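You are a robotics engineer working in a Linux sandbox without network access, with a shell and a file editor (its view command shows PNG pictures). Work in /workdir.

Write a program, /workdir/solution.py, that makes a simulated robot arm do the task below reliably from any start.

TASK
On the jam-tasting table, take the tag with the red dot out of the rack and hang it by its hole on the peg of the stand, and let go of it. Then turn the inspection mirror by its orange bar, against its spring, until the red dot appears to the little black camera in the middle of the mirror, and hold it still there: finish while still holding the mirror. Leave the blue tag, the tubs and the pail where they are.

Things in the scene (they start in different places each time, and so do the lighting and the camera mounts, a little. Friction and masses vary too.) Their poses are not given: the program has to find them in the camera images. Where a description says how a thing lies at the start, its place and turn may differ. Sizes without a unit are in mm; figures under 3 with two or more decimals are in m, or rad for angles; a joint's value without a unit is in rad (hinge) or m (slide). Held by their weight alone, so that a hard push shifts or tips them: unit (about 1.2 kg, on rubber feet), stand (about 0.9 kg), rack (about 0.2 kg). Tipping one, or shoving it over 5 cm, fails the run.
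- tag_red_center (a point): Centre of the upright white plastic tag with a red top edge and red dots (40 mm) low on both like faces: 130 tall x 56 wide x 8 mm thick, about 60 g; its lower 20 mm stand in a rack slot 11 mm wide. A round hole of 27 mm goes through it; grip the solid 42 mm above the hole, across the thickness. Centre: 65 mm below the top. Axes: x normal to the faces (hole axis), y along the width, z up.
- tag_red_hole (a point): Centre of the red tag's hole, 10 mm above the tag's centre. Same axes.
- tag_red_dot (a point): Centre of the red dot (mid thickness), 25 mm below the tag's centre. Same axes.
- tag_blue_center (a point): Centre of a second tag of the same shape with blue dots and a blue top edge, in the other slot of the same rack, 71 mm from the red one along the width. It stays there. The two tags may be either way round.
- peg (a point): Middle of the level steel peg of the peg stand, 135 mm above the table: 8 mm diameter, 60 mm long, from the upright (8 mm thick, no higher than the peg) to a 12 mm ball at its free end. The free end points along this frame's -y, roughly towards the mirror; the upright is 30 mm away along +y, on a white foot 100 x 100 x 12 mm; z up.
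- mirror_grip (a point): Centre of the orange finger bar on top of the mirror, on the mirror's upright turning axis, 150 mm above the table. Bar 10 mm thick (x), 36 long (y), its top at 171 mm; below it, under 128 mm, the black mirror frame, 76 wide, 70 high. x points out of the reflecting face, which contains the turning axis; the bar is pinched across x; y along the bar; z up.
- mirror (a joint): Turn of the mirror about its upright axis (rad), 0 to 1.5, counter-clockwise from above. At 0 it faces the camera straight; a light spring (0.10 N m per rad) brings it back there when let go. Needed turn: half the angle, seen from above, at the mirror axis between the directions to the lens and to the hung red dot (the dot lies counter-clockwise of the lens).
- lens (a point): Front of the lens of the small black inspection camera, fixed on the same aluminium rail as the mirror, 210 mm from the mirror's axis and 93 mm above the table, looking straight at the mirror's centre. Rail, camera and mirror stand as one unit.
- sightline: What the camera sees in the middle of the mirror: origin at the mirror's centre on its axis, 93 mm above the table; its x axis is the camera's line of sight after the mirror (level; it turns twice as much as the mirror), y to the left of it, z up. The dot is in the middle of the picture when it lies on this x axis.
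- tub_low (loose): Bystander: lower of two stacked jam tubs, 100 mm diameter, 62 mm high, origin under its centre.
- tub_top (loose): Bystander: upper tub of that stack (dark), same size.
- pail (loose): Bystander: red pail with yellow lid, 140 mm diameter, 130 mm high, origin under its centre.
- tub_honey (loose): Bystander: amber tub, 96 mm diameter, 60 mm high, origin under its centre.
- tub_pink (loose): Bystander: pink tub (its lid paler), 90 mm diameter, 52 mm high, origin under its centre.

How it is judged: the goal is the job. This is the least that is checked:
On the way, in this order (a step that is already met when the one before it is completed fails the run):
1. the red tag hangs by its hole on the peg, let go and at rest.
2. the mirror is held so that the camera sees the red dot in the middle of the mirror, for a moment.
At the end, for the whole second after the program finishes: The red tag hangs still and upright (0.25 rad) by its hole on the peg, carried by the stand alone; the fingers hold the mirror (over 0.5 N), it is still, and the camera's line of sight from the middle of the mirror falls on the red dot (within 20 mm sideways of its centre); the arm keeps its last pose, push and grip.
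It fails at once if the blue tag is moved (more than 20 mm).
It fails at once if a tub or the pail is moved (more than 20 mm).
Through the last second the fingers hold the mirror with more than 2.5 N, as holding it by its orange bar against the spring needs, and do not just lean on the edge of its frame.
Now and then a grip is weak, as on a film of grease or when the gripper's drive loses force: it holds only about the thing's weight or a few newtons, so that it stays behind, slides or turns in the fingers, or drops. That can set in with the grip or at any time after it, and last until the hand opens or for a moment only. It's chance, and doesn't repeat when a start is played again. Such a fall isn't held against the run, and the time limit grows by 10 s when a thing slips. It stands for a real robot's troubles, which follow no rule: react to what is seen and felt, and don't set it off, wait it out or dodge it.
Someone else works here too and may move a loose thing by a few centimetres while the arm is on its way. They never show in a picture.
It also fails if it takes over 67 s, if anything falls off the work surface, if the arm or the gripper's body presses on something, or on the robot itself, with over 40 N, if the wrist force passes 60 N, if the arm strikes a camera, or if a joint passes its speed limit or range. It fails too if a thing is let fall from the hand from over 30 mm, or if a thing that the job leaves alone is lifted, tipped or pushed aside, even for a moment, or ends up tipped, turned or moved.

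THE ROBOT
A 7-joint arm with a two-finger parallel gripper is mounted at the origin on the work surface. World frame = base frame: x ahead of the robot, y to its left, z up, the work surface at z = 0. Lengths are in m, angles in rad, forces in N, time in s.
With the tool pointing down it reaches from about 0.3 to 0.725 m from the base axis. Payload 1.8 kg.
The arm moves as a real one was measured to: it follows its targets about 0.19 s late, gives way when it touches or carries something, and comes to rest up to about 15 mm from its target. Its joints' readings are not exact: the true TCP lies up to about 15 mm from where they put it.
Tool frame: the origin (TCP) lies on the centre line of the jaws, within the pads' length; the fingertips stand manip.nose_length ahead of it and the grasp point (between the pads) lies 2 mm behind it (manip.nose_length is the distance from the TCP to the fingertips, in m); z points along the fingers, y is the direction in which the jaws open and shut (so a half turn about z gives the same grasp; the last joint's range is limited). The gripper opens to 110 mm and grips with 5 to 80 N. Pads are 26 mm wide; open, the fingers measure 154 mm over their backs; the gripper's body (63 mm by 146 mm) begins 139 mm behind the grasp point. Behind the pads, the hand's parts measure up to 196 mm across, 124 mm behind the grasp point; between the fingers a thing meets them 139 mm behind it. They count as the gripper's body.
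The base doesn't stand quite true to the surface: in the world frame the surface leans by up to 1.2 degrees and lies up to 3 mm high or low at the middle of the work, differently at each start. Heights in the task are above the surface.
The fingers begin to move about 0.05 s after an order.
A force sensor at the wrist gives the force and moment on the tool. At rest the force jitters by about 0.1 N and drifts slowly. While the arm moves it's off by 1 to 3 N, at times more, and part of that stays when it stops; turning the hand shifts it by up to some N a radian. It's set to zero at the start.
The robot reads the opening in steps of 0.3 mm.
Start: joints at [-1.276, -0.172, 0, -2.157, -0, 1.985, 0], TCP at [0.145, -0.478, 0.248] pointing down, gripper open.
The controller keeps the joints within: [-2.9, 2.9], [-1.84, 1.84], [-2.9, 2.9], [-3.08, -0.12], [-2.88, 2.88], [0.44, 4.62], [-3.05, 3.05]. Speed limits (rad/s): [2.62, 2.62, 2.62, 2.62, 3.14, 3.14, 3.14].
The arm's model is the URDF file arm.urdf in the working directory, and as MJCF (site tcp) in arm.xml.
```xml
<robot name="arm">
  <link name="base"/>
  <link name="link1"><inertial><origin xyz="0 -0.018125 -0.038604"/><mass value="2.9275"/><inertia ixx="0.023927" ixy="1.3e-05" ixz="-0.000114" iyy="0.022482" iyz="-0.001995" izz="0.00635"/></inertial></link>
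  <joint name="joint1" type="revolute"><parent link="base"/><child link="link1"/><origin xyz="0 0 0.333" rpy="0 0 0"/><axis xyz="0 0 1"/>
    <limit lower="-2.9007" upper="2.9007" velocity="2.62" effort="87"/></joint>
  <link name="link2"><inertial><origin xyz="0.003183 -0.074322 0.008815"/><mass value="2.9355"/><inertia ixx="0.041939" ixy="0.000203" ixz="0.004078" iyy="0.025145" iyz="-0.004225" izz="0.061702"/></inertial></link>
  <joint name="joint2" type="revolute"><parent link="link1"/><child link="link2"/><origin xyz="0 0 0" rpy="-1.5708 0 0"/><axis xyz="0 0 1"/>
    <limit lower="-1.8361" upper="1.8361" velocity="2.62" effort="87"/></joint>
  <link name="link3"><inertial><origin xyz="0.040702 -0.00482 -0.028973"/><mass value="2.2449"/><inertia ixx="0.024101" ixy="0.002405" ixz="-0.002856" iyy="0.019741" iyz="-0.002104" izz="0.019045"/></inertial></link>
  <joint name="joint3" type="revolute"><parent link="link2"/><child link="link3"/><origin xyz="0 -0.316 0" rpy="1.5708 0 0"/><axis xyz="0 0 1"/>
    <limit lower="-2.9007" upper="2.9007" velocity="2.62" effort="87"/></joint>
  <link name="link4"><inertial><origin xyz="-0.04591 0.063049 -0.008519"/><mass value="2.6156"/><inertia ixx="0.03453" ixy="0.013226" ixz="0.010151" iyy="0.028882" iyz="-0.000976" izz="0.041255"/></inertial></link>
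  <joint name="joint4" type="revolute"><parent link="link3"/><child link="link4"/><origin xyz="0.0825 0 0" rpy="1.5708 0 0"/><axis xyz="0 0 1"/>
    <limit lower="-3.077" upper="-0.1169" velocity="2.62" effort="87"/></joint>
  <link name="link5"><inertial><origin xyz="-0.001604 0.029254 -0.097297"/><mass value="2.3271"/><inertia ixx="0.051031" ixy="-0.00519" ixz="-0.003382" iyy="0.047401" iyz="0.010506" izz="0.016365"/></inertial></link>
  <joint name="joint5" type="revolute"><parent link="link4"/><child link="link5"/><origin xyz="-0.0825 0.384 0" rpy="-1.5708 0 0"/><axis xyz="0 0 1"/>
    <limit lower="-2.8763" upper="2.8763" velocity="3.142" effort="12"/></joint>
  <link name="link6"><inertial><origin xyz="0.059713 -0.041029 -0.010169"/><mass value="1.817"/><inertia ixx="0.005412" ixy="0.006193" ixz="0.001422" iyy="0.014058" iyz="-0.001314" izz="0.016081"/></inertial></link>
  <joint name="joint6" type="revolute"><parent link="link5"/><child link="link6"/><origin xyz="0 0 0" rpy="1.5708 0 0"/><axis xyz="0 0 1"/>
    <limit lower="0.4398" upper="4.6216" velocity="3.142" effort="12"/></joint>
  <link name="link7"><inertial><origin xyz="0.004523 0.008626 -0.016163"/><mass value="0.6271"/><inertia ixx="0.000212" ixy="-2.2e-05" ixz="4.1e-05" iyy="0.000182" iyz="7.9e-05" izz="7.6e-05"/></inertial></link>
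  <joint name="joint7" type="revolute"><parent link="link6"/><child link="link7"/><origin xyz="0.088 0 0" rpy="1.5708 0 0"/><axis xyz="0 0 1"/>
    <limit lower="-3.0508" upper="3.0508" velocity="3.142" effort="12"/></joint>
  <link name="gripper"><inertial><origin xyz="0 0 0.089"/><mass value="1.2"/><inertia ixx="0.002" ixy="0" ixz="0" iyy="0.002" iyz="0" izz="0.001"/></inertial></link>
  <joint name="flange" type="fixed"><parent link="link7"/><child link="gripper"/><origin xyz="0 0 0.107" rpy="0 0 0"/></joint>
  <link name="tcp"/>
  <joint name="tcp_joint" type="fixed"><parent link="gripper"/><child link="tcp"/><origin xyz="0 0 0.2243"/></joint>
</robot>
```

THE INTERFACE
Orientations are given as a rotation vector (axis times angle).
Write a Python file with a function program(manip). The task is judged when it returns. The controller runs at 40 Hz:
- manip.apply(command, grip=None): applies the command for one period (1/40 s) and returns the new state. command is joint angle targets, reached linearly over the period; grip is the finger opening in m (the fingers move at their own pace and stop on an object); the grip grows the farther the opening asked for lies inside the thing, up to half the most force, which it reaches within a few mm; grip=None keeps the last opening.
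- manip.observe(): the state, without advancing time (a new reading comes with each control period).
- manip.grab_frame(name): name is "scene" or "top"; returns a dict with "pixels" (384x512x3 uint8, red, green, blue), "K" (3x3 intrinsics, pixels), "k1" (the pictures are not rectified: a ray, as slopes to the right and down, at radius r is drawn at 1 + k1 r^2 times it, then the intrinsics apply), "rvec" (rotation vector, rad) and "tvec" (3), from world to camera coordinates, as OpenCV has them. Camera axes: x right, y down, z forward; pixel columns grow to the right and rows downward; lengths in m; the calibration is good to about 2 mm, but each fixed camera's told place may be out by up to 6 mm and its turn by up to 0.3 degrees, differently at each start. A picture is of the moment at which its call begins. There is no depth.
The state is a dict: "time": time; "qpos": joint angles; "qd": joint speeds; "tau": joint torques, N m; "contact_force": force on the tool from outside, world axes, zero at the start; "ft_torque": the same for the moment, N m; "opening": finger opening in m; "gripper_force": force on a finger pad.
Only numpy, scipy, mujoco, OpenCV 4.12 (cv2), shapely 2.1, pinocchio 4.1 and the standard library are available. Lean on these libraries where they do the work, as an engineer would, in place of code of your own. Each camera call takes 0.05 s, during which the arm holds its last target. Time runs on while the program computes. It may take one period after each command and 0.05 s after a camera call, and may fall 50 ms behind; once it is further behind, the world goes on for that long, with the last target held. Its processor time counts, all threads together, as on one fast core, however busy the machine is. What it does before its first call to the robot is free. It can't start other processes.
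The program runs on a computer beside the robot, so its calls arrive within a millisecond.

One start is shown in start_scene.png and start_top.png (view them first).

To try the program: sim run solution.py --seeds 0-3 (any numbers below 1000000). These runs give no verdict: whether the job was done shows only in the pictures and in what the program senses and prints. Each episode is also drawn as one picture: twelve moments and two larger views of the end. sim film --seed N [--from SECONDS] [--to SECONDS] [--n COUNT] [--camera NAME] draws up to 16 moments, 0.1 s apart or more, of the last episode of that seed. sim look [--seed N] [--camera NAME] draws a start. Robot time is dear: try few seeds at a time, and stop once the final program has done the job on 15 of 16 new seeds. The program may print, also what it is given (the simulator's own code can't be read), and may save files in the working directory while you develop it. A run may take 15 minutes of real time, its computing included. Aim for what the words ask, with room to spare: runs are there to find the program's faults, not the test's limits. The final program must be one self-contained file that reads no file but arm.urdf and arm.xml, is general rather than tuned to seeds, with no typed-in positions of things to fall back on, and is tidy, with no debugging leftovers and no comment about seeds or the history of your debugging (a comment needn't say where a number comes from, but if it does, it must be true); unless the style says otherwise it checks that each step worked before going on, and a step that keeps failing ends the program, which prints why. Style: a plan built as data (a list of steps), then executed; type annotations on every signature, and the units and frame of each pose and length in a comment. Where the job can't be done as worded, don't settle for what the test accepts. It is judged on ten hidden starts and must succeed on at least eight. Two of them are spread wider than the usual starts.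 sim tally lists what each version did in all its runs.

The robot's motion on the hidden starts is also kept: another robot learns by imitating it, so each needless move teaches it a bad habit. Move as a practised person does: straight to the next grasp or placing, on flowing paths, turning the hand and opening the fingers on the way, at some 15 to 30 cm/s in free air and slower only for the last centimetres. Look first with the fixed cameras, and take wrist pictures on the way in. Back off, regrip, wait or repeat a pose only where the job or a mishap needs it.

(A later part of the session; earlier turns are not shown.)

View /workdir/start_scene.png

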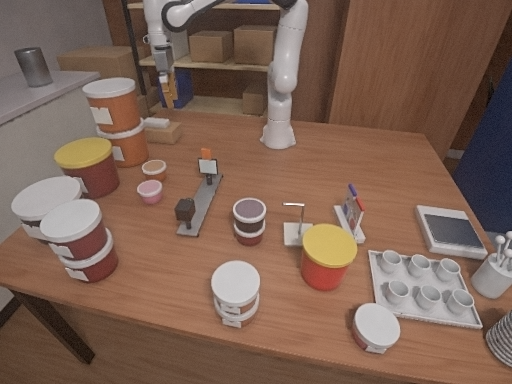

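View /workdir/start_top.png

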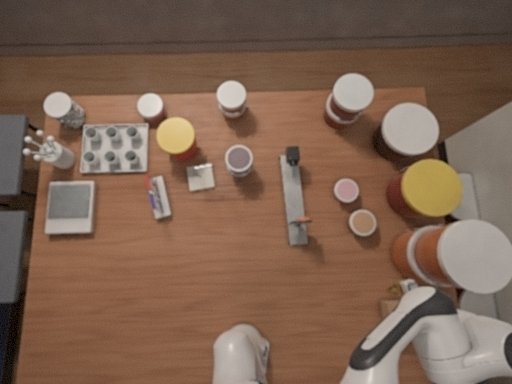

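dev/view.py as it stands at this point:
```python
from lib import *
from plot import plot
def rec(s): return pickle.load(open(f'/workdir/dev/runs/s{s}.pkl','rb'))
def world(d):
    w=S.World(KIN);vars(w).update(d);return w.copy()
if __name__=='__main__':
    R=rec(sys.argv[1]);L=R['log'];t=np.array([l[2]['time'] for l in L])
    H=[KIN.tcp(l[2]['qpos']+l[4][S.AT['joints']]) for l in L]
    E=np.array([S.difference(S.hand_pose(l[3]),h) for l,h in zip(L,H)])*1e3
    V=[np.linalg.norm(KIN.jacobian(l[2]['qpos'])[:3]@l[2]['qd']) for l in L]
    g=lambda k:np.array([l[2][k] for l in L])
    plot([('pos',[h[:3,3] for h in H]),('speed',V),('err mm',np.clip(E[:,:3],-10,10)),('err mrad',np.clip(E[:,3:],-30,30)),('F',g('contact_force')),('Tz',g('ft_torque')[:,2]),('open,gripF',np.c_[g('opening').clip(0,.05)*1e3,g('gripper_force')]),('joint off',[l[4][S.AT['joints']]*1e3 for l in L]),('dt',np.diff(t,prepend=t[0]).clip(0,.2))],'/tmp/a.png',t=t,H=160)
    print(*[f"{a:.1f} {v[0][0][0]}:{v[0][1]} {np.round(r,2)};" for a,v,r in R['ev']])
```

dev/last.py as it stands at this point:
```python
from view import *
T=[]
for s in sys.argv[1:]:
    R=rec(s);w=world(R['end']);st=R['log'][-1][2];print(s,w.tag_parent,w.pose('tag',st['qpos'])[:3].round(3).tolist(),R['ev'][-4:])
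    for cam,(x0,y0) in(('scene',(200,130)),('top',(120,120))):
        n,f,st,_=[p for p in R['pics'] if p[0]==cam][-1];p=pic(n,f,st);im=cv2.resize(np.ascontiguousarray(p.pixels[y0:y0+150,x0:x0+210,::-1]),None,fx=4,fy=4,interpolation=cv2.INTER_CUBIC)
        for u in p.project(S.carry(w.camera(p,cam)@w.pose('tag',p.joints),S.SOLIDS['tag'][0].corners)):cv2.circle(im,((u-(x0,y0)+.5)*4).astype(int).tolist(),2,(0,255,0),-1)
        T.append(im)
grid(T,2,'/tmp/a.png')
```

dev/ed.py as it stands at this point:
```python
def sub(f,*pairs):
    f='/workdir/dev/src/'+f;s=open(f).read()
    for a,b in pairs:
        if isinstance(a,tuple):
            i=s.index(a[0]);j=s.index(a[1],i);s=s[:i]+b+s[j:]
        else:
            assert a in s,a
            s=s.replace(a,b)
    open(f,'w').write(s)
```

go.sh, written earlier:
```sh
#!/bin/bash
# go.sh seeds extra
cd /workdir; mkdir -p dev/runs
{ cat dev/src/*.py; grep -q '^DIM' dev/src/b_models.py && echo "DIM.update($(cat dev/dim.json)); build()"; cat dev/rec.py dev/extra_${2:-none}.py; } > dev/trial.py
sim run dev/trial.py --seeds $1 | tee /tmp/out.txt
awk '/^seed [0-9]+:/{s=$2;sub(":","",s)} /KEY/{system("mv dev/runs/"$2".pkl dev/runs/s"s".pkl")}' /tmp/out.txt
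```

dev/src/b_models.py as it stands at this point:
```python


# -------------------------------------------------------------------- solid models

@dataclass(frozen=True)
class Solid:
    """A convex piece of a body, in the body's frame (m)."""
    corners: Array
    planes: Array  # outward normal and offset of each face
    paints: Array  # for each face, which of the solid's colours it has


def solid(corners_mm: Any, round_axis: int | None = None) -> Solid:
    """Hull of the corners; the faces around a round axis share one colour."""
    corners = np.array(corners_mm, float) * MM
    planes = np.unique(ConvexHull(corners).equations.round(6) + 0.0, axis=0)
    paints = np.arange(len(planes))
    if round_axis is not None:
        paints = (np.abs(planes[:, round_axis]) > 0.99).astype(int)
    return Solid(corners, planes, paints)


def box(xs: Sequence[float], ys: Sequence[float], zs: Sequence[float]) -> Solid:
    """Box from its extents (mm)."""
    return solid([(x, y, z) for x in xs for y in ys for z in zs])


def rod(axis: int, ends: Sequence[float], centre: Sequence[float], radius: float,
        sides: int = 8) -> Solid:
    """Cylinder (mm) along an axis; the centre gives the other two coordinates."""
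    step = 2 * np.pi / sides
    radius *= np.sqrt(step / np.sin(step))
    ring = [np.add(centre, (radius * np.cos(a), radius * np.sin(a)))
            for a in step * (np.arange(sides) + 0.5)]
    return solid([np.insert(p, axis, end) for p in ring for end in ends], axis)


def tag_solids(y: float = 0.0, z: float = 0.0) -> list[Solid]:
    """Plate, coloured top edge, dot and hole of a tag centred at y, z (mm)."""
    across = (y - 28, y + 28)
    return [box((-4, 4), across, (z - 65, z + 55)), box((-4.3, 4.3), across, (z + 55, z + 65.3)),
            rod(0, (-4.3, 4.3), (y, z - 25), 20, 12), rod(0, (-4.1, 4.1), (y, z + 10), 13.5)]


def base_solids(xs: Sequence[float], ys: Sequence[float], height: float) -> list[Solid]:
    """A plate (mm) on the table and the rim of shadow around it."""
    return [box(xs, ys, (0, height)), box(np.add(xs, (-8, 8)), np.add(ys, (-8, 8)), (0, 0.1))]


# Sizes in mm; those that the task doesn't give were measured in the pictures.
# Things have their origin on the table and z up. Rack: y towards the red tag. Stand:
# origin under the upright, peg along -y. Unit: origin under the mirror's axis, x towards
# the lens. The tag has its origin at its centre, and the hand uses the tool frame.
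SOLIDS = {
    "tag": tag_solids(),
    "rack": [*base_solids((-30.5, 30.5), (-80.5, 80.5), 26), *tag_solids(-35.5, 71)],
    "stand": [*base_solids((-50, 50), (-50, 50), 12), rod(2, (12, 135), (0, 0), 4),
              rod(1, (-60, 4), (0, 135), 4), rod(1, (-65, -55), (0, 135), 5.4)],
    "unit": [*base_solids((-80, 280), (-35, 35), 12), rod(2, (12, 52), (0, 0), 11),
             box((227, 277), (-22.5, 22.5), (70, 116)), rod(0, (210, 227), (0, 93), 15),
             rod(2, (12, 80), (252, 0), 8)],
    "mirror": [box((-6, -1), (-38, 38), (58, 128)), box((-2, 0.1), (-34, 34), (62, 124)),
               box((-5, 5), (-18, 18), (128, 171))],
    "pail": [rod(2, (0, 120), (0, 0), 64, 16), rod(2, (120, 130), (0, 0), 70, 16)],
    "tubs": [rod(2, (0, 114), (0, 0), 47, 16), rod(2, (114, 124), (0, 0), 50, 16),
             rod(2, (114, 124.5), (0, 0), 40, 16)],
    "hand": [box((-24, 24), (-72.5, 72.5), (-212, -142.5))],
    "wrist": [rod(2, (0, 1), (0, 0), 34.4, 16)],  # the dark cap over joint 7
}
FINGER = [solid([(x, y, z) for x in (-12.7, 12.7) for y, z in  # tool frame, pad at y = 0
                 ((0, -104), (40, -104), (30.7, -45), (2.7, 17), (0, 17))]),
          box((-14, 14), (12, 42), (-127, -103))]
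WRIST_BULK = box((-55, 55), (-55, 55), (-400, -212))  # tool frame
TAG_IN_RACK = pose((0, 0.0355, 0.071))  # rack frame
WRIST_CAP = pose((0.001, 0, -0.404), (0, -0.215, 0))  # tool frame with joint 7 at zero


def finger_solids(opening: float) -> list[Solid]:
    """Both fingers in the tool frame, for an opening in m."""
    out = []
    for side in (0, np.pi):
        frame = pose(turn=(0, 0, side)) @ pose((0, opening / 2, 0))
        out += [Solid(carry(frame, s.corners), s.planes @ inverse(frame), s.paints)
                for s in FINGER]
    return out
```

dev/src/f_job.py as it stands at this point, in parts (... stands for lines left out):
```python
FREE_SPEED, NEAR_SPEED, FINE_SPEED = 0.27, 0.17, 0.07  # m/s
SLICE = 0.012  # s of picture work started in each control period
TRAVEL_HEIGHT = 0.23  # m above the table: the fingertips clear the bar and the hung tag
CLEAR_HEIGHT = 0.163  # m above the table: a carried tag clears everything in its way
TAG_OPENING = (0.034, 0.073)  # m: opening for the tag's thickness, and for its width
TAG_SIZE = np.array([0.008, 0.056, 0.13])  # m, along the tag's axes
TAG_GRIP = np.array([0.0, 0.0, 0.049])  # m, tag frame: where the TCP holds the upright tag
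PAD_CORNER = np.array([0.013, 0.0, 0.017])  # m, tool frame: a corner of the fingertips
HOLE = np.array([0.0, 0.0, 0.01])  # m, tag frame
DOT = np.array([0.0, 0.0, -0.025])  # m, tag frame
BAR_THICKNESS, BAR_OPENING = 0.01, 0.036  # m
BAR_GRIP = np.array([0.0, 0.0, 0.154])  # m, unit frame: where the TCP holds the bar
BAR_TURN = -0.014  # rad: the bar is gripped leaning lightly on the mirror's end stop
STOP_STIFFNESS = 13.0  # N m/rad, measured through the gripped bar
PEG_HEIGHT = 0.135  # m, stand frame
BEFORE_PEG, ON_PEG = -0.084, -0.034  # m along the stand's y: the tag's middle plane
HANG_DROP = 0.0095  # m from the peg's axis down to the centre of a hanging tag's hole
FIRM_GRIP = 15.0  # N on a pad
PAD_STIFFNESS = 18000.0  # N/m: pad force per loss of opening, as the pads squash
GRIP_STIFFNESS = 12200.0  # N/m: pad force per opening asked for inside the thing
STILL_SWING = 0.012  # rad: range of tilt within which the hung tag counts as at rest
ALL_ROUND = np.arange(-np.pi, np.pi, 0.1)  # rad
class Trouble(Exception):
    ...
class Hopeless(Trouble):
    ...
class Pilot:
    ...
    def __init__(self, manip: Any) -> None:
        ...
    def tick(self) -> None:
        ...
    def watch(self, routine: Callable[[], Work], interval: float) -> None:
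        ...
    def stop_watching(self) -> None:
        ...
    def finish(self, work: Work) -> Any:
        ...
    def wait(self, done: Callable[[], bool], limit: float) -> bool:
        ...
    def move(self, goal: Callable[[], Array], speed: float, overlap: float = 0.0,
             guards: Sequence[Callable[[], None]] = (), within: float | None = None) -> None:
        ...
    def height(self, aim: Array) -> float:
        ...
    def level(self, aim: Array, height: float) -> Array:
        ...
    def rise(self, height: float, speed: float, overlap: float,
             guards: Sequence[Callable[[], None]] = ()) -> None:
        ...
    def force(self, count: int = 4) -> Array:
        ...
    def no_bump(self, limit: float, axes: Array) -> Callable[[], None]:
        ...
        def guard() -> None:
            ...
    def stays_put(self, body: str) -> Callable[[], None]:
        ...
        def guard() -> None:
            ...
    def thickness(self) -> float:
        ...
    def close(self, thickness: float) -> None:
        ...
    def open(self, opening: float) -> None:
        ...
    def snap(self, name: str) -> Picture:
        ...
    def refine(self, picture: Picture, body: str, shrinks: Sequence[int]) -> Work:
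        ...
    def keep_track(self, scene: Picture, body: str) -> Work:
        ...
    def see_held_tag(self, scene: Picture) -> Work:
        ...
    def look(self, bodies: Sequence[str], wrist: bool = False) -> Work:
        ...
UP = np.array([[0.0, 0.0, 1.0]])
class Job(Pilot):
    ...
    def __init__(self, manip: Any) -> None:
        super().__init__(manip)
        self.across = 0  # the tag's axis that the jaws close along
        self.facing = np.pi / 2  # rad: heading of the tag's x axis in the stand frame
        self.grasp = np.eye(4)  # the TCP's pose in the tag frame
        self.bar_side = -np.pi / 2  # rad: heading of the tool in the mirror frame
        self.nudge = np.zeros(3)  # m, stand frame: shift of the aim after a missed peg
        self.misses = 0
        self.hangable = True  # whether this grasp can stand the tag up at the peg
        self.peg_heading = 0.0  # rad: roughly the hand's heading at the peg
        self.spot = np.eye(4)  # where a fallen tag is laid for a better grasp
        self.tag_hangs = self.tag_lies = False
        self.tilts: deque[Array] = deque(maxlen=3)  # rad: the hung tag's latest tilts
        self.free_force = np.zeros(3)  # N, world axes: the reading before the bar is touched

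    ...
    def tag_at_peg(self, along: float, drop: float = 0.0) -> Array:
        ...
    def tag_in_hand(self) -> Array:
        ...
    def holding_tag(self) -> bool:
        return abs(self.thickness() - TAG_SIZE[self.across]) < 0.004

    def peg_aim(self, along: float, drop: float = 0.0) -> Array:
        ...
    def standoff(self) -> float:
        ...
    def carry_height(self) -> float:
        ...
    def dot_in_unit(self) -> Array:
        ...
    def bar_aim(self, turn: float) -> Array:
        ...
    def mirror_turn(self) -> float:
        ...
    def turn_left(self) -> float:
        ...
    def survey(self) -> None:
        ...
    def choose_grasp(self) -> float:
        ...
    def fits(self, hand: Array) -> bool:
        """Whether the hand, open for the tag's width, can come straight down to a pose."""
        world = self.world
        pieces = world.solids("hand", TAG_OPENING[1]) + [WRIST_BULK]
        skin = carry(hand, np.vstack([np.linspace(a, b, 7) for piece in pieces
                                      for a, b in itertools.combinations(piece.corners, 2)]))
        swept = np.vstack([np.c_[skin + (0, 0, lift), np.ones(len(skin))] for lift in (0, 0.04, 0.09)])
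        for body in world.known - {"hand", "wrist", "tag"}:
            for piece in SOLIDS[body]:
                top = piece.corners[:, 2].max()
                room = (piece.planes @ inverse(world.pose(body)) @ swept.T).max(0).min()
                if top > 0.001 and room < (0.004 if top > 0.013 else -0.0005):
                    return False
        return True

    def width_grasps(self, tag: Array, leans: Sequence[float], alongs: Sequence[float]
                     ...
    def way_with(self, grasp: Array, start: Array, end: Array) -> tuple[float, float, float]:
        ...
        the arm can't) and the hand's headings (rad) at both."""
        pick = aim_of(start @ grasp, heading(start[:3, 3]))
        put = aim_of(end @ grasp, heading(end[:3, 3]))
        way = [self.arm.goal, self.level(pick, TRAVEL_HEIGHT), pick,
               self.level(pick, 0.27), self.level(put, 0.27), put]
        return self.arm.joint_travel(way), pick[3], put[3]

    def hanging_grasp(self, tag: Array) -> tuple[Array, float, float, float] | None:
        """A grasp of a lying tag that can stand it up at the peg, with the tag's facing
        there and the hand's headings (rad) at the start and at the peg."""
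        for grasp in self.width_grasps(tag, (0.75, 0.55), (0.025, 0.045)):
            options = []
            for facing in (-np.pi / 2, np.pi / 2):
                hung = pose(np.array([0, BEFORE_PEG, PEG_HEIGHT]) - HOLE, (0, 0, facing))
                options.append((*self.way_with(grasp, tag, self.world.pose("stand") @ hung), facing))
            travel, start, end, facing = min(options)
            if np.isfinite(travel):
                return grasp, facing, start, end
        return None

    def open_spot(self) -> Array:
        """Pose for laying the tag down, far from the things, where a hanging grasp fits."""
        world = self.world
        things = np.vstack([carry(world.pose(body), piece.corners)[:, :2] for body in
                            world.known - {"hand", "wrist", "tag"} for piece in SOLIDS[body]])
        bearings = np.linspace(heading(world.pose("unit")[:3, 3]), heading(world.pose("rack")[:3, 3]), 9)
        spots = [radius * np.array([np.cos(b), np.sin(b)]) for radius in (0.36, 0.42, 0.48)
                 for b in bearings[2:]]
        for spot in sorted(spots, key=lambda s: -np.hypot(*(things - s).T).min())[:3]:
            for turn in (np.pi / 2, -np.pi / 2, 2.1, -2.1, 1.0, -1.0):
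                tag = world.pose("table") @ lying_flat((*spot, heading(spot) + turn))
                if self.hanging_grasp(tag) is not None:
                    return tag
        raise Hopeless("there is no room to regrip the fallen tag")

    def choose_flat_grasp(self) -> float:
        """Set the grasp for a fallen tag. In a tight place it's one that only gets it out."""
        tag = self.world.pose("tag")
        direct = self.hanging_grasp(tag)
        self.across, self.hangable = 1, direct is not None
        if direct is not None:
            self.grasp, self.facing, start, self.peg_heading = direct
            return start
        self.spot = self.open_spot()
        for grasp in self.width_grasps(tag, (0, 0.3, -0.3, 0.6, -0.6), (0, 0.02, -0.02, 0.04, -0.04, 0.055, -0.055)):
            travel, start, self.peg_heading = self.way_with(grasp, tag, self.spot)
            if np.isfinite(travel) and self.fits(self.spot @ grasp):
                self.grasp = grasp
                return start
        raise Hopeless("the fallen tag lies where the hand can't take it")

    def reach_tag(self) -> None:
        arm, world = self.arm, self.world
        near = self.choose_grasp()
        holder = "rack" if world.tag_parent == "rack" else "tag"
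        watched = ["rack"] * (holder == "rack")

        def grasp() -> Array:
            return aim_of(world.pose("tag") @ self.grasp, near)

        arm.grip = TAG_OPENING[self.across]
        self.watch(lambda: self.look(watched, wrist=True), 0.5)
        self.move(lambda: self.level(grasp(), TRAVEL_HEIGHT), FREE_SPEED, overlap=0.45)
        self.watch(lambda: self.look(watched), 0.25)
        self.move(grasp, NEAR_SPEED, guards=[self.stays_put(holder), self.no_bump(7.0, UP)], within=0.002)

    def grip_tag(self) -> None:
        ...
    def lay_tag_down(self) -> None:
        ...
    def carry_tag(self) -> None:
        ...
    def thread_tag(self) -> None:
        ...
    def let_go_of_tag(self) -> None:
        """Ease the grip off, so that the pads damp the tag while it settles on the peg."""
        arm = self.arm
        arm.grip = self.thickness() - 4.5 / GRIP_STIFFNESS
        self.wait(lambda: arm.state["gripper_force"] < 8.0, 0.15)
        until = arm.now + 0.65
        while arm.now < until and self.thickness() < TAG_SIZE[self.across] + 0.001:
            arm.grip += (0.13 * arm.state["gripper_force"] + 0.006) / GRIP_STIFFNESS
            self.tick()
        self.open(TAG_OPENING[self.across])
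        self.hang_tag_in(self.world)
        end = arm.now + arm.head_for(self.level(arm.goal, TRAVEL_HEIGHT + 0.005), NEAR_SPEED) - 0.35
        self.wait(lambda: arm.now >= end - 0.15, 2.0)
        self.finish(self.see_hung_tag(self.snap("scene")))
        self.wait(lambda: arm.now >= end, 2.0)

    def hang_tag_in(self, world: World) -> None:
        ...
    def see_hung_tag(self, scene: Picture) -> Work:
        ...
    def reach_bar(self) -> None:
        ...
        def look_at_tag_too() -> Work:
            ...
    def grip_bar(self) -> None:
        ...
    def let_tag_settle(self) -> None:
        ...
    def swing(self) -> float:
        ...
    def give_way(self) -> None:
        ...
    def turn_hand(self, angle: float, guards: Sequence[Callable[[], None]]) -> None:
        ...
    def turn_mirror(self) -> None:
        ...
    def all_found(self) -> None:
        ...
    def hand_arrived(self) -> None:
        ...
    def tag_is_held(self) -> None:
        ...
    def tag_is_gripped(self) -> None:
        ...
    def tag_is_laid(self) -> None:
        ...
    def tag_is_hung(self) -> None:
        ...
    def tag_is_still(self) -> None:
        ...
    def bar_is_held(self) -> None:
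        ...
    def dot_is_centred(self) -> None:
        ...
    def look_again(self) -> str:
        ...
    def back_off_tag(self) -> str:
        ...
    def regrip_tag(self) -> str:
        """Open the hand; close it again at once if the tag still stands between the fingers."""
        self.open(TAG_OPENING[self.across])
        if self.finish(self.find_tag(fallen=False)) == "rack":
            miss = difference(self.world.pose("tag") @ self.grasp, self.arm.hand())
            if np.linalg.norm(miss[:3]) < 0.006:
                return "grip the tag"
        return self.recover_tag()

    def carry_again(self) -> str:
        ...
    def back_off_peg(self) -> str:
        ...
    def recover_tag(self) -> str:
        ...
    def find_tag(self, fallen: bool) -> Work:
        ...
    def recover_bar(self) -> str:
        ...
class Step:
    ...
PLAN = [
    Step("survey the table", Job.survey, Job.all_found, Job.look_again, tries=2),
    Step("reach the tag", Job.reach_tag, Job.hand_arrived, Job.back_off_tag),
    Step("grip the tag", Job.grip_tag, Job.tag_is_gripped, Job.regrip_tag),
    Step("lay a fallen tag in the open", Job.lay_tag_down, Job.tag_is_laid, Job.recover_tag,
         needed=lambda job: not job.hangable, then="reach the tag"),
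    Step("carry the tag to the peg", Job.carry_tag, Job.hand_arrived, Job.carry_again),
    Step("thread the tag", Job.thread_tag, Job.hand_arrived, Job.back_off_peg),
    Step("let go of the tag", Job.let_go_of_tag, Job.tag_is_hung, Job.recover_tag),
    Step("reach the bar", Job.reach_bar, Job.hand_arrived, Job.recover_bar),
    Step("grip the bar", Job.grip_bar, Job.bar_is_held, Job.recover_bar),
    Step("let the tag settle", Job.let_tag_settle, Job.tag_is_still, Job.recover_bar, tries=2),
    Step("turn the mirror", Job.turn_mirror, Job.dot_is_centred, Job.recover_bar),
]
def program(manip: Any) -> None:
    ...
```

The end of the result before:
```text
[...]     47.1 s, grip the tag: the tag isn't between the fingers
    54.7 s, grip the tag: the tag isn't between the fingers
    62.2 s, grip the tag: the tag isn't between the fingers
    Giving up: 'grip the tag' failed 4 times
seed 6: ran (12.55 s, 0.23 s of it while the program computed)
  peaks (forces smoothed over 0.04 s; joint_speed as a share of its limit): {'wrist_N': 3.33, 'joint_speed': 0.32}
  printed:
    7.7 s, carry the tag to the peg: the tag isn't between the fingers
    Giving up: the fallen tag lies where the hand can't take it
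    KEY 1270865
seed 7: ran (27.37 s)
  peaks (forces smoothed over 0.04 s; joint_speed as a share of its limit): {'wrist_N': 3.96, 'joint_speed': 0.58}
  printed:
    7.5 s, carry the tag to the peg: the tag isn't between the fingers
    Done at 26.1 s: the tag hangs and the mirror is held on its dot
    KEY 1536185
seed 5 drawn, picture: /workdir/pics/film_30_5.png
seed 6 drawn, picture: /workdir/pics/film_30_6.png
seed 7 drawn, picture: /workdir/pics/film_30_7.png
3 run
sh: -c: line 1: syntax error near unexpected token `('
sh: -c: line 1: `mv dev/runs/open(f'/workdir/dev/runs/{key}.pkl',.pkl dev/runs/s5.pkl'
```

```bash
cd /workdir; wc -l dev/src/*; ls -la dev/runs
```

View /workdir/pics/film_30_5.png

View /workdir/pics/film_30_7.png

```text
  127 dev/src/a_head.py
   85 dev/src/b_models.py
  255 dev/src/c_vision.py
  306 dev/src/d_world.py
  153 dev/src/e_arm.py
  796 dev/src/f_job.py
    1 dev/src/z_dev.py
 1723 total
total 338896
drwxr-xr-x 2 agent agent     4096 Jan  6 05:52 .
drwxr-xr-x 5 agent agent     4096 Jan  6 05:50 ..
-rw-r--r-- 1 agent agent 67108864 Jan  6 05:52 1622279.pkl
-rw-r--r-- 1 agent agent 54692361 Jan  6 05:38 s0.pkl
-rw-r--r-- 1 agent agent 37608633 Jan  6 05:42 s1.pkl
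-rw-r--r-- 1 agent agent 33304529 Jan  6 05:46 s2.pkl
-rw-r--r-- 1 agent agent 33303322 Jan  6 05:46 s3.pkl
-rw-r--r-- 1 agent agent 34514379 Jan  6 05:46 s4.pkl
-rw-r--r-- 1 agent agent 17871554 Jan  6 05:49 s5.pkl
-rw-r--r-- 1 agent agent 19192004 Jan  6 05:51 s6.pkl
-rw-r--r-- 1 agent agent 49408933 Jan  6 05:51 s7.pkl
```

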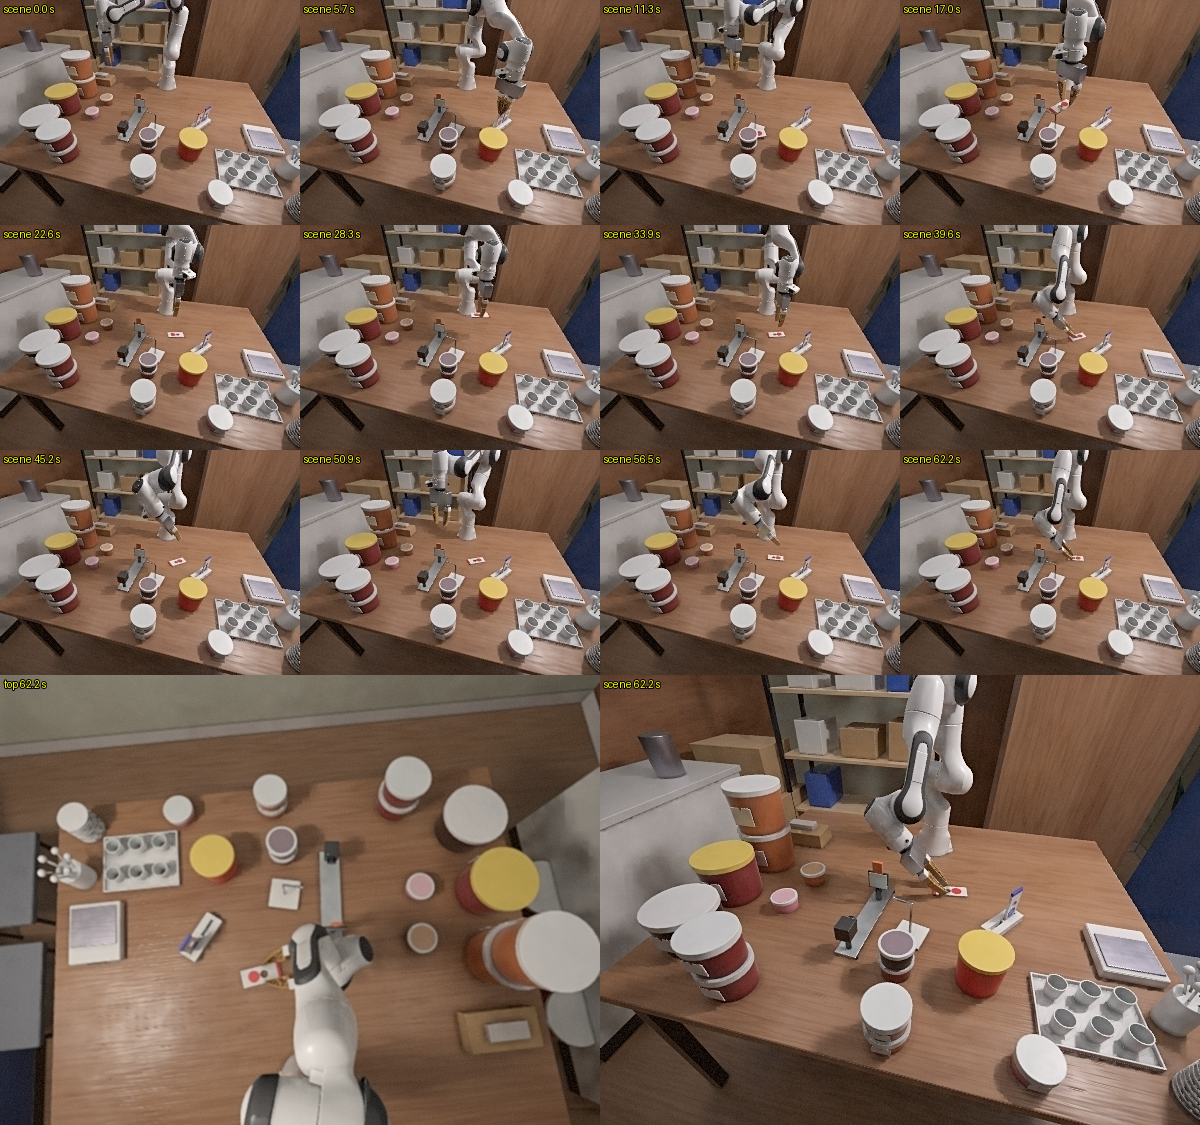

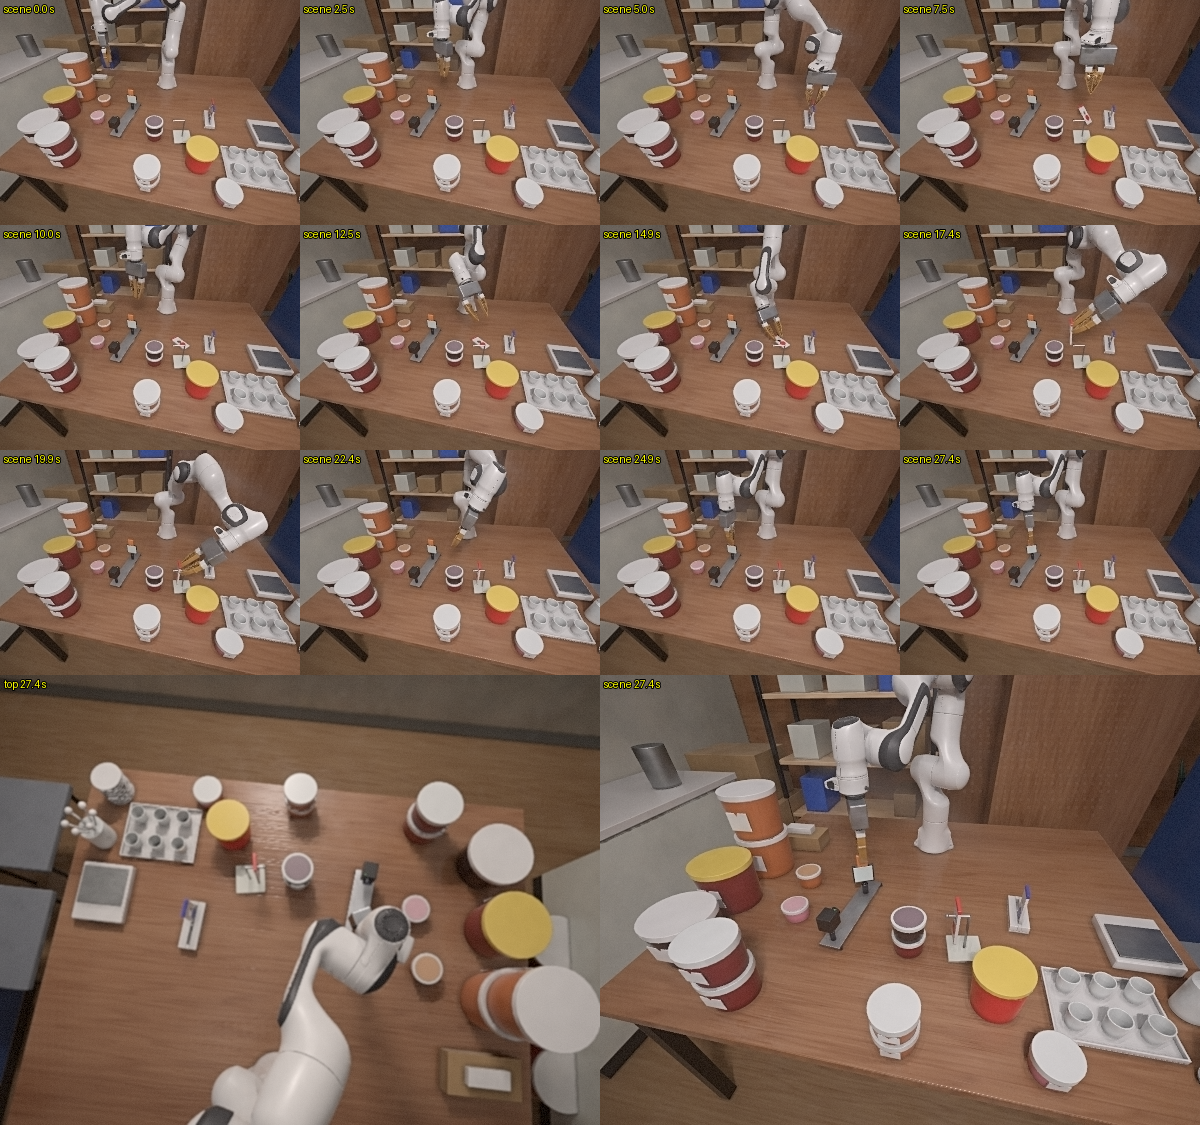

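```bash
cd /workdir; rm dev/runs/1622279.pkl; python - <<'E'
import sys;sys.path.insert(0,'/workdir/dev')
from view import *
R=rec(7)
for l in R['log']:
    if 13.7<l[2]['time']<15.2: print(round(l[2]['time'],2),round(l[1]*1e3,1),round(l[2]['opening']*1e3,1),round(l[2]['gripper_force'],1),l[2]['contact_force'].round(1),(S.difference(S.hand_pose(l[3]),KIN.tcp(l[2]['qpos']+l[4][15:22]))*1e3).round(1))
E
sim film --seed 5 --from 38.2 --to 39.4 --n 4;  python dev/last.py 6 7
```

View /tmp/a.png

```text
13.72 73.0 73.1 1.3 [-1.8 -1.2  1.6] [ 1.7  1.9  1.   7.4 -1.   2.1]
13.75 73.0 73.1 1.1 [-1.4 -1.2  1.4] [ 1.2  1.9  0.8  6.4 -0.4  2.5]
13.82 73.0 73.1 0.3 [-0.6 -0.8  0.4] [-0.6  2.1 -0.1  4.9  2.3  3.9]
13.85 73.0 73.1 0.1 [-0.3 -0.6 -0.2] [-1.2  2.2 -0.4  4.9  3.1  4.3]
13.88 73.0 73.1 0.1 [-0.5 -0.5 -0.3] [-1.9  2.3 -0.8  4.3  4.2  5. ]
13.9 73.0 73.1 0.0 [-0.3 -1.1 -0.4] [-2.3  2.3 -1.   4.3  4.8  5. ]
13.93 73.0 73.1 0.0 [ 0.  -0.4 -0.4] [-2.5  2.3 -1.2  4.2  5.1  5.1]
13.95 73.0 73.1 0.0 [-0.1 -0.9 -0.1] [-2.6  2.2 -1.2  4.2  5.3  5.1]
13.97 73.0 73.1 0.0 [-0.6 -0.7 -0.5] [-2.6  2.2 -1.2  4.2  5.3  5. ]
14.0 73.0 73.1 0.0 [-0.2 -0.6 -0.2] [-2.6  2.2 -1.2  4.2  5.2  5. ]
14.07 73.0 73.1 0.0 [-0.3 -0.9 -0. ] [-2.5  2.2 -1.1  4.2  5.1  5. ]
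14.1 67.0 73.1 0.0 [-0.3 -0.8 -0.3] [-2.5  2.2 -1.1  4.2  5.1  5. ]
14.12 65.6 73.1 0.0 [-0.2 -0.5 -0.1] [-2.5  2.3 -1.1  4.2  5.   5. ]
14.15 64.1 70.8 0.0 [-0.4 -0.8 -0. ] [-2.5  2.3 -1.1  4.2  4.9  5. ]
14.18 62.7 68.6 0.0 [-0.3 -0.8 -0.1] [-2.5  2.3 -1.   4.3  4.8  5. ]
14.2 61.2 66.8 0.0 [-0.3 -0.8 -0.1] [-2.4  2.3 -1.   4.3  4.8  5. ]
14.22 59.8 65.0 0.0 [-0.6 -0.8 -0.1] [-2.4  2.3 -1.   4.3  4.7  5. ]
14.25 58.3 63.5 0.0 [-0.3 -0.8 -0.1] [-2.4  2.3 -0.9  4.3  4.6  5. ]
14.28 56.9 62.0 0.0 [-0.4 -0.9 -0.1] [-2.4  2.3 -0.9  4.3  4.5  5. ]
14.3 55.4 60.5 0.0 [-0.3 -0.9 -0.2] [-2.3  2.3 -0.9  4.3  4.5  5. ]
14.32 54.0 58.9 0.1 [-0.7 -0.5 -0.2] [-2.3  2.3 -0.8  4.3  4.4  5. ]
14.35 0.0 57.7 0.1 [-0.4 -0.8 -0.1] [-2.3  2.3 -0.8  4.3  4.4  5.1]
14.38 0.0 56.2 0.1 [-0.3 -0.8 -0.2] [-2.3  2.3 -0.8  4.2  4.3  5.1]
14.4 0.0 52.4 26.2 [-0.1 -0.9  0.1] [-2.3  2.3 -0.8  4.2  4.3  5.1]
14.43 0.0 51.1 40.0 [-0.  -1.1  0.2] [-2.3  2.3 -0.8  4.2  4.3  5.1]
14.45 0.0 51.1 40.0 [-0.2 -0.8 -0.1] [-2.3  2.3 -0.8  4.3  4.3  5.1]
14.47 0.0 51.1 40.0 [-0.3 -1.   0.2] [-2.3  2.3 -0.8  4.3  4.3  5. ]
14.5 0.0 51.1 40.0 [-0.3 -1.   0.1] [-2.3  2.3 -0.8  4.3  4.4  4.9]
14.53 0.0 51.1 40.0 [-0.3 -0.8 -0. ] [-2.3  2.3 -0.8  4.4  4.5  4.9]
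14.55 0.0 51.1 40.0 [-0.2 -0.9  0.2] [-2.3  2.3 -0.8  4.4  4.5  4.8]
14.57 0.0 51.1 40.0 [-0.4 -0.8 -0.5] [-2.3  2.2 -0.8  4.5  4.6  4.7]
14.6 0.0 51.1 40.0 [-0.3 -0.5 -1.1] [-2.3  2.3 -0.7  4.9  4.7  4.3]
14.62 0.0 51.1 40.0 [-0.2 -0.6 -1.4] [-2.3  2.4 -0.4  5.9  4.7  3.8]
14.65 0.0 51.1 40.0 [-0.4 -0.8 -1.3] [-2.2  2.5 -0.1  7.2  4.4  3.3]
14.68 0.0 51.1 40.0 [-0.5 -0.7 -1.3] [-2.1  2.6  0.3  8.5  3.9  2.8]
14.7 0.0 51.1 40.0 [-0.5 -0.7 -1.1] [-1.9  2.7  0.8  9.8  3.3  2.3]
14.72 0.0 51.1 40.0 [-0.4 -0.8 -1.2] [-1.8  2.7  1.3 10.8  2.7  1.7]
14.75 0.0 51.1 40.0 [-0.7 -0.6 -1.4] [-1.6  2.6  1.8 11.7  2.   1.2]
14.78 0.0 51.1 40.0 [-0.6 -0.5 -1. ] [-1.5  2.6  2.3 12.3  1.4  0.8]
14.85 0.0 51.1 40.0 [ 0.5 -0.4 -1. ] [-1.2  2.   3.5 11.7 -0.5 -0.4]
14.88 0.0 51.1 40.0 [-0.1 -0.3 -0.5] [-1.1  1.7  3.6 10.9 -1.4 -0.8]
14.9 0.0 51.1 40.0 [-0.1 -0.3  0.1] [-1.1  1.5  3.7 10.2 -1.8 -1.1]
14.93 0.0 51.1 40.0 [-0.5  0.2  0. ] [-0.8  1.2  4.   9.3 -2.7 -0.9]
14.95 0.0 51.1 40.0 [-0.  -0.8 -0.8] [-0.7  1.2  4.1  9.2 -3.2 -1.1]
14.97 0.0 51.1 40.0 [-0.3 -1.5 -1.1] [-0.5  1.3  4.2  9.5 -3.7 -1.2]
15.0 0.0 51.1 40.0 [-0.4 -0.5 -2. ] [-0.2  1.4  4.5 10.2 -4.7 -1.4]
15.07 0.0 51.1 40.0 [ 0.4 -0.9 -2.4] [ 0.6  2.3  5.  13.1 -6.6 -1.4]
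15.1 0.0 51.1 40.0 [ 0.1 -0.6 -0.6] [ 0.9  2.7  5.2 14.3 -7.8 -1.5]
15.12 0.0 51.1 40.0 [ 0.5 -1.2 -0.8] [ 1.   3.   5.3 15.1 -7.4 -1.1]
15.15 0.0 51.1 40.0 [ 0.   0.2 -2.2] [ 0.9  3.1  5.5 15.4 -6.2 -0.5]
15.18 0.0 51.1 40.0 [ 0.8  0.4 -3. ] [ 0.8  3.2  5.8 15.3 -5.7 -0.4]
picture: /workdir/pics/part_1_5.png
6 table [[0.046, -0.95, 0.308, 0.626], [0.034, -0.307, -0.951, 0.16], [0.998, 0.054, 0.019, 0.005]] [(10.775, [('scene', 'tag'), ('top', 'tag')], [0.8502159602106156, 0.8948149418604208]), (10.85, [('scene', 'tag'), ('top', 'tag')], [0.5231499951790631, 0.6803901589210853]), (10.95, [('scene', 'tag'), ('top', 'tag')], [0.4562298666499991, 0.5867540526268258]), (11.025, [('scene', 'tag'), ('top', 'tag')], [0.8602681002415549, 0.9104264722160419])]
7 stand [[-0.169, -0.985, 0.039, 0.629], [0.986, -0.169, -0.006, 0.127], [0.012, 0.037, 0.999, 0.119]] [(24.1, [('scene', 'tag')], [0.8502769610908929]), (24.275, [('scene', 'hand')], [0.5633000841865509]), (24.325, [('scene', 'tag')], [0.8490700722319287]), (26.075, [('scene', 'tag')], [0.8529360906051826])]
```

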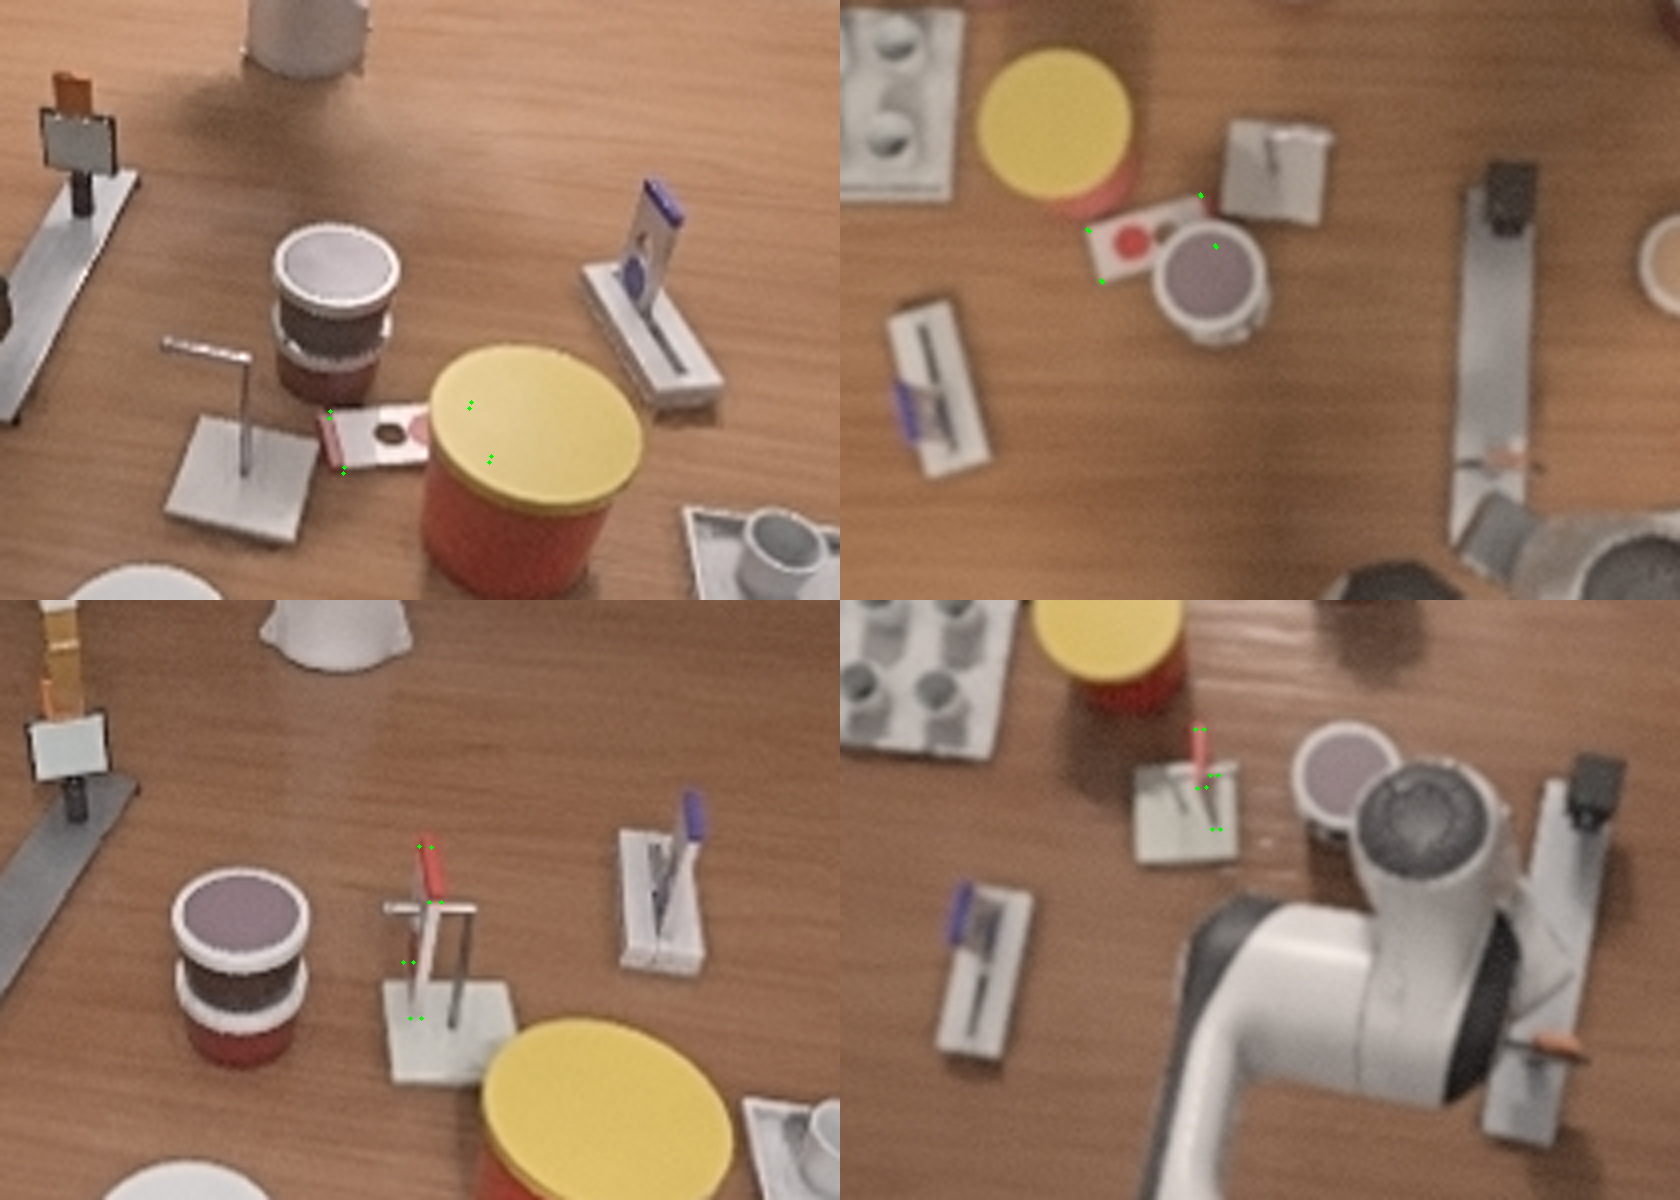

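```bash
cd /workdir; python - <<'E'
import sys;sys.path.insert(0,'dev')
from ed import sub
sub('b_models.py',('WRIST_BULK = box((-55, 55), (-55, 55), (-400, -212))  # tool frame','HAND_BULK = [box((-40, 40), (-85, 85), (-220, -132)),  # tool frame, with room to spare\n             box((-80, 80), (-80, 80), (-400, -212))]'))
sub('f_job.py',
('+ [WRIST_BULK]','+ HAND_BULK'),
('return abs(self.thickness() - TAG_SIZE[self.across]) < 0.004','return 0.6 * TAG_SIZE[self.across] < self.thickness() < TAG_SIZE[self.across] + 0.004'),
(('        arm.grip = self.thickness() - 4.5','        self.open(TAG_OPENING[self.across])\n        self.hang'),'''        arm.grip = TAG_SIZE[self.across] - 3.0 / GRIP_STIFFNESS
        self.wait(lambda: arm.state["gripper_force"] < 8.0, 0.15)
        for _ in range(22):
            arm.grip += (0.14 * arm.state["gripper_force"] + 0.008) / GRIP_STIFFNESS
            self.tick()
'''),
('''    def open_spot(self) -> Array:
        """Pose for laying the tag down, far from the things, where a hanging grasp fits."""''','''    def open_spot(self) -> tuple[Array, Regrasp]:
        """Pose for laying the tag down, far from the things, and the hanging grasp there."""'''),
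('''                if self.hanging_grasp(tag) is not None:
                    return tag
''','''                regrasp = self.hanging_grasp(tag)
                if regrasp is not None:
                    return tag, regrasp
'''),
('-> tuple[Array, float, float, float] | None:','-> Regrasp | None:'),
('''can stand it up at the peg, with the tag's facing
        there and the hand's headings (rad) at the start and at the peg."""''','''can stand it up at the peg, if there is one."""'''),
('UP = np','''# A TCP pose in the tag frame, the tag's facing at the peg (rad, stand frame), and the
# hand's headings (rad) where it takes the tag and at the peg.
Regrasp = tuple[Array, float, float, float]
UP = np'''),
('''        direct = self.hanging_grasp(tag)
''','''        as_laid = np.abs(difference(tag, self.spot) / np.repeat((0.01, 0.1), 3)).max() < 1
        direct = self.regrasp if as_laid else self.hanging_grasp(tag)
'''),
('self.spot = self.open_spot()','self.spot, self.regrasp = self.open_spot()'),
('        self.tag_hangs = self.tag_lies','        self.regrasp: Regrasp | None = None\n        self.tag_hangs = self.tag_lies'),
('''        self.move(grasp, NEAR_SPEED, guards=[self.stays_put(holder), self.no_bump(7.0, UP)], within=0.002)''',
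'''        guards = [self.stays_put(holder), self.no_bump(7.0, UP)]
        if holder == "rack":
            self.move(grasp, NEAR_SPEED, guards=guards, within=0.002)
        else:
            self.move(lambda: grasp() + (0, 0, 0.025, 0, 0, 0), NEAR_SPEED, 0.1, guards)
            self.move(grasp, FINE_SPEED, guards=guards, within=0.002)'''),
)
s=open('dev/rec.py').read()
s=s.replace("        _pk.dump(","        _REC['pics'] = _REC['pics'][:95]\n        _pk.dump(")
open('dev/rec.py','w').write(s)
E
sed -i 's/\/KEY\//\/^ *KEY\//' dev/go.sh
(cat dev/extra_drop.py; echo "AFTER,LAST,WEAK=0.1,1.3,0.0085") > dev/extra_d2.py
(cat dev/extra_drop.py; echo "AFTER,LAST,WEAK=1.6,0.125,0.00805") > dev/extra_d3.py
dev/go.sh 5 d1;  dev/go.sh 8 d2; dev/go.sh 9-10 d3
```

```text
seed 5: ran (12.37 s, 0.17 s of it while the program computed)
  peaks (forces smoothed over 0.04 s; joint_speed as a share of its limit): {'wrist_N': 3.22, 'joint_speed': 0.31}
  printed:
    7.4 s, carry the tag to the peg: the tag isn't between the fingers
    Giving up: the fallen tag lies where the hand can't take it
    KEY 1622279
seed 5 drawn, picture: /workdir/pics/film_31_5.png
1 run
seed 8: ran (3.03 s)
  peaks (forces smoothed over 0.04 s; joint_speed as a share of its limit): {'wrist_N': 0.05, 'joint_speed': 0.0}
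  printed:
    0.8 s, survey the table: not found in the pictures: unit
    1.7 s, survey the table: not found in the pictures: unit
    Giving up: 'survey the table' failed 2 times
    KEY 1572278
seed 8 drawn, picture: /workdir/pics/film_32_8.png
1 run
seed 9: ran (20.15 s)
  peaks (forces smoothed over 0.04 s; joint_speed as a share of its limit): {'wrist_N': 15.88, 'joint_speed': 0.95}
  printed:
    8.9 s, carry the tag to the peg: the hand stopped short of its goal
    12.7 s, carry the tag to the peg: the hand stopped short of its goal
    14.2 s, carry the tag to the peg: it ran into something
    18.8 s, carry the tag to the peg: the hand stopped short of its goal
    Giving up: 'carry the tag to the peg' failed 4 times
    KEY 1431326
seed 10: ran (19.07 s)
  peaks (forces smoothed over 0.04 s; joint_speed as a share of its limit): {'wrist_N': 2.86, 'joint_speed': 0.34}
  printed:
    9.8 s, thread the tag: it ran into something
    12.6 s, thread the tag: it ran into something
    15.0 s, thread the tag: it ran into something
    17.8 s, thread the tag: it ran into something
    Giving up: 'thread the tag' failed 4 times
    KEY 1447172
seed 9 drawn, picture: /workdir/pics/film_34_9.png
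seed 10 drawn, picture: /workdir/pics/film_34_10.png
2 run
```

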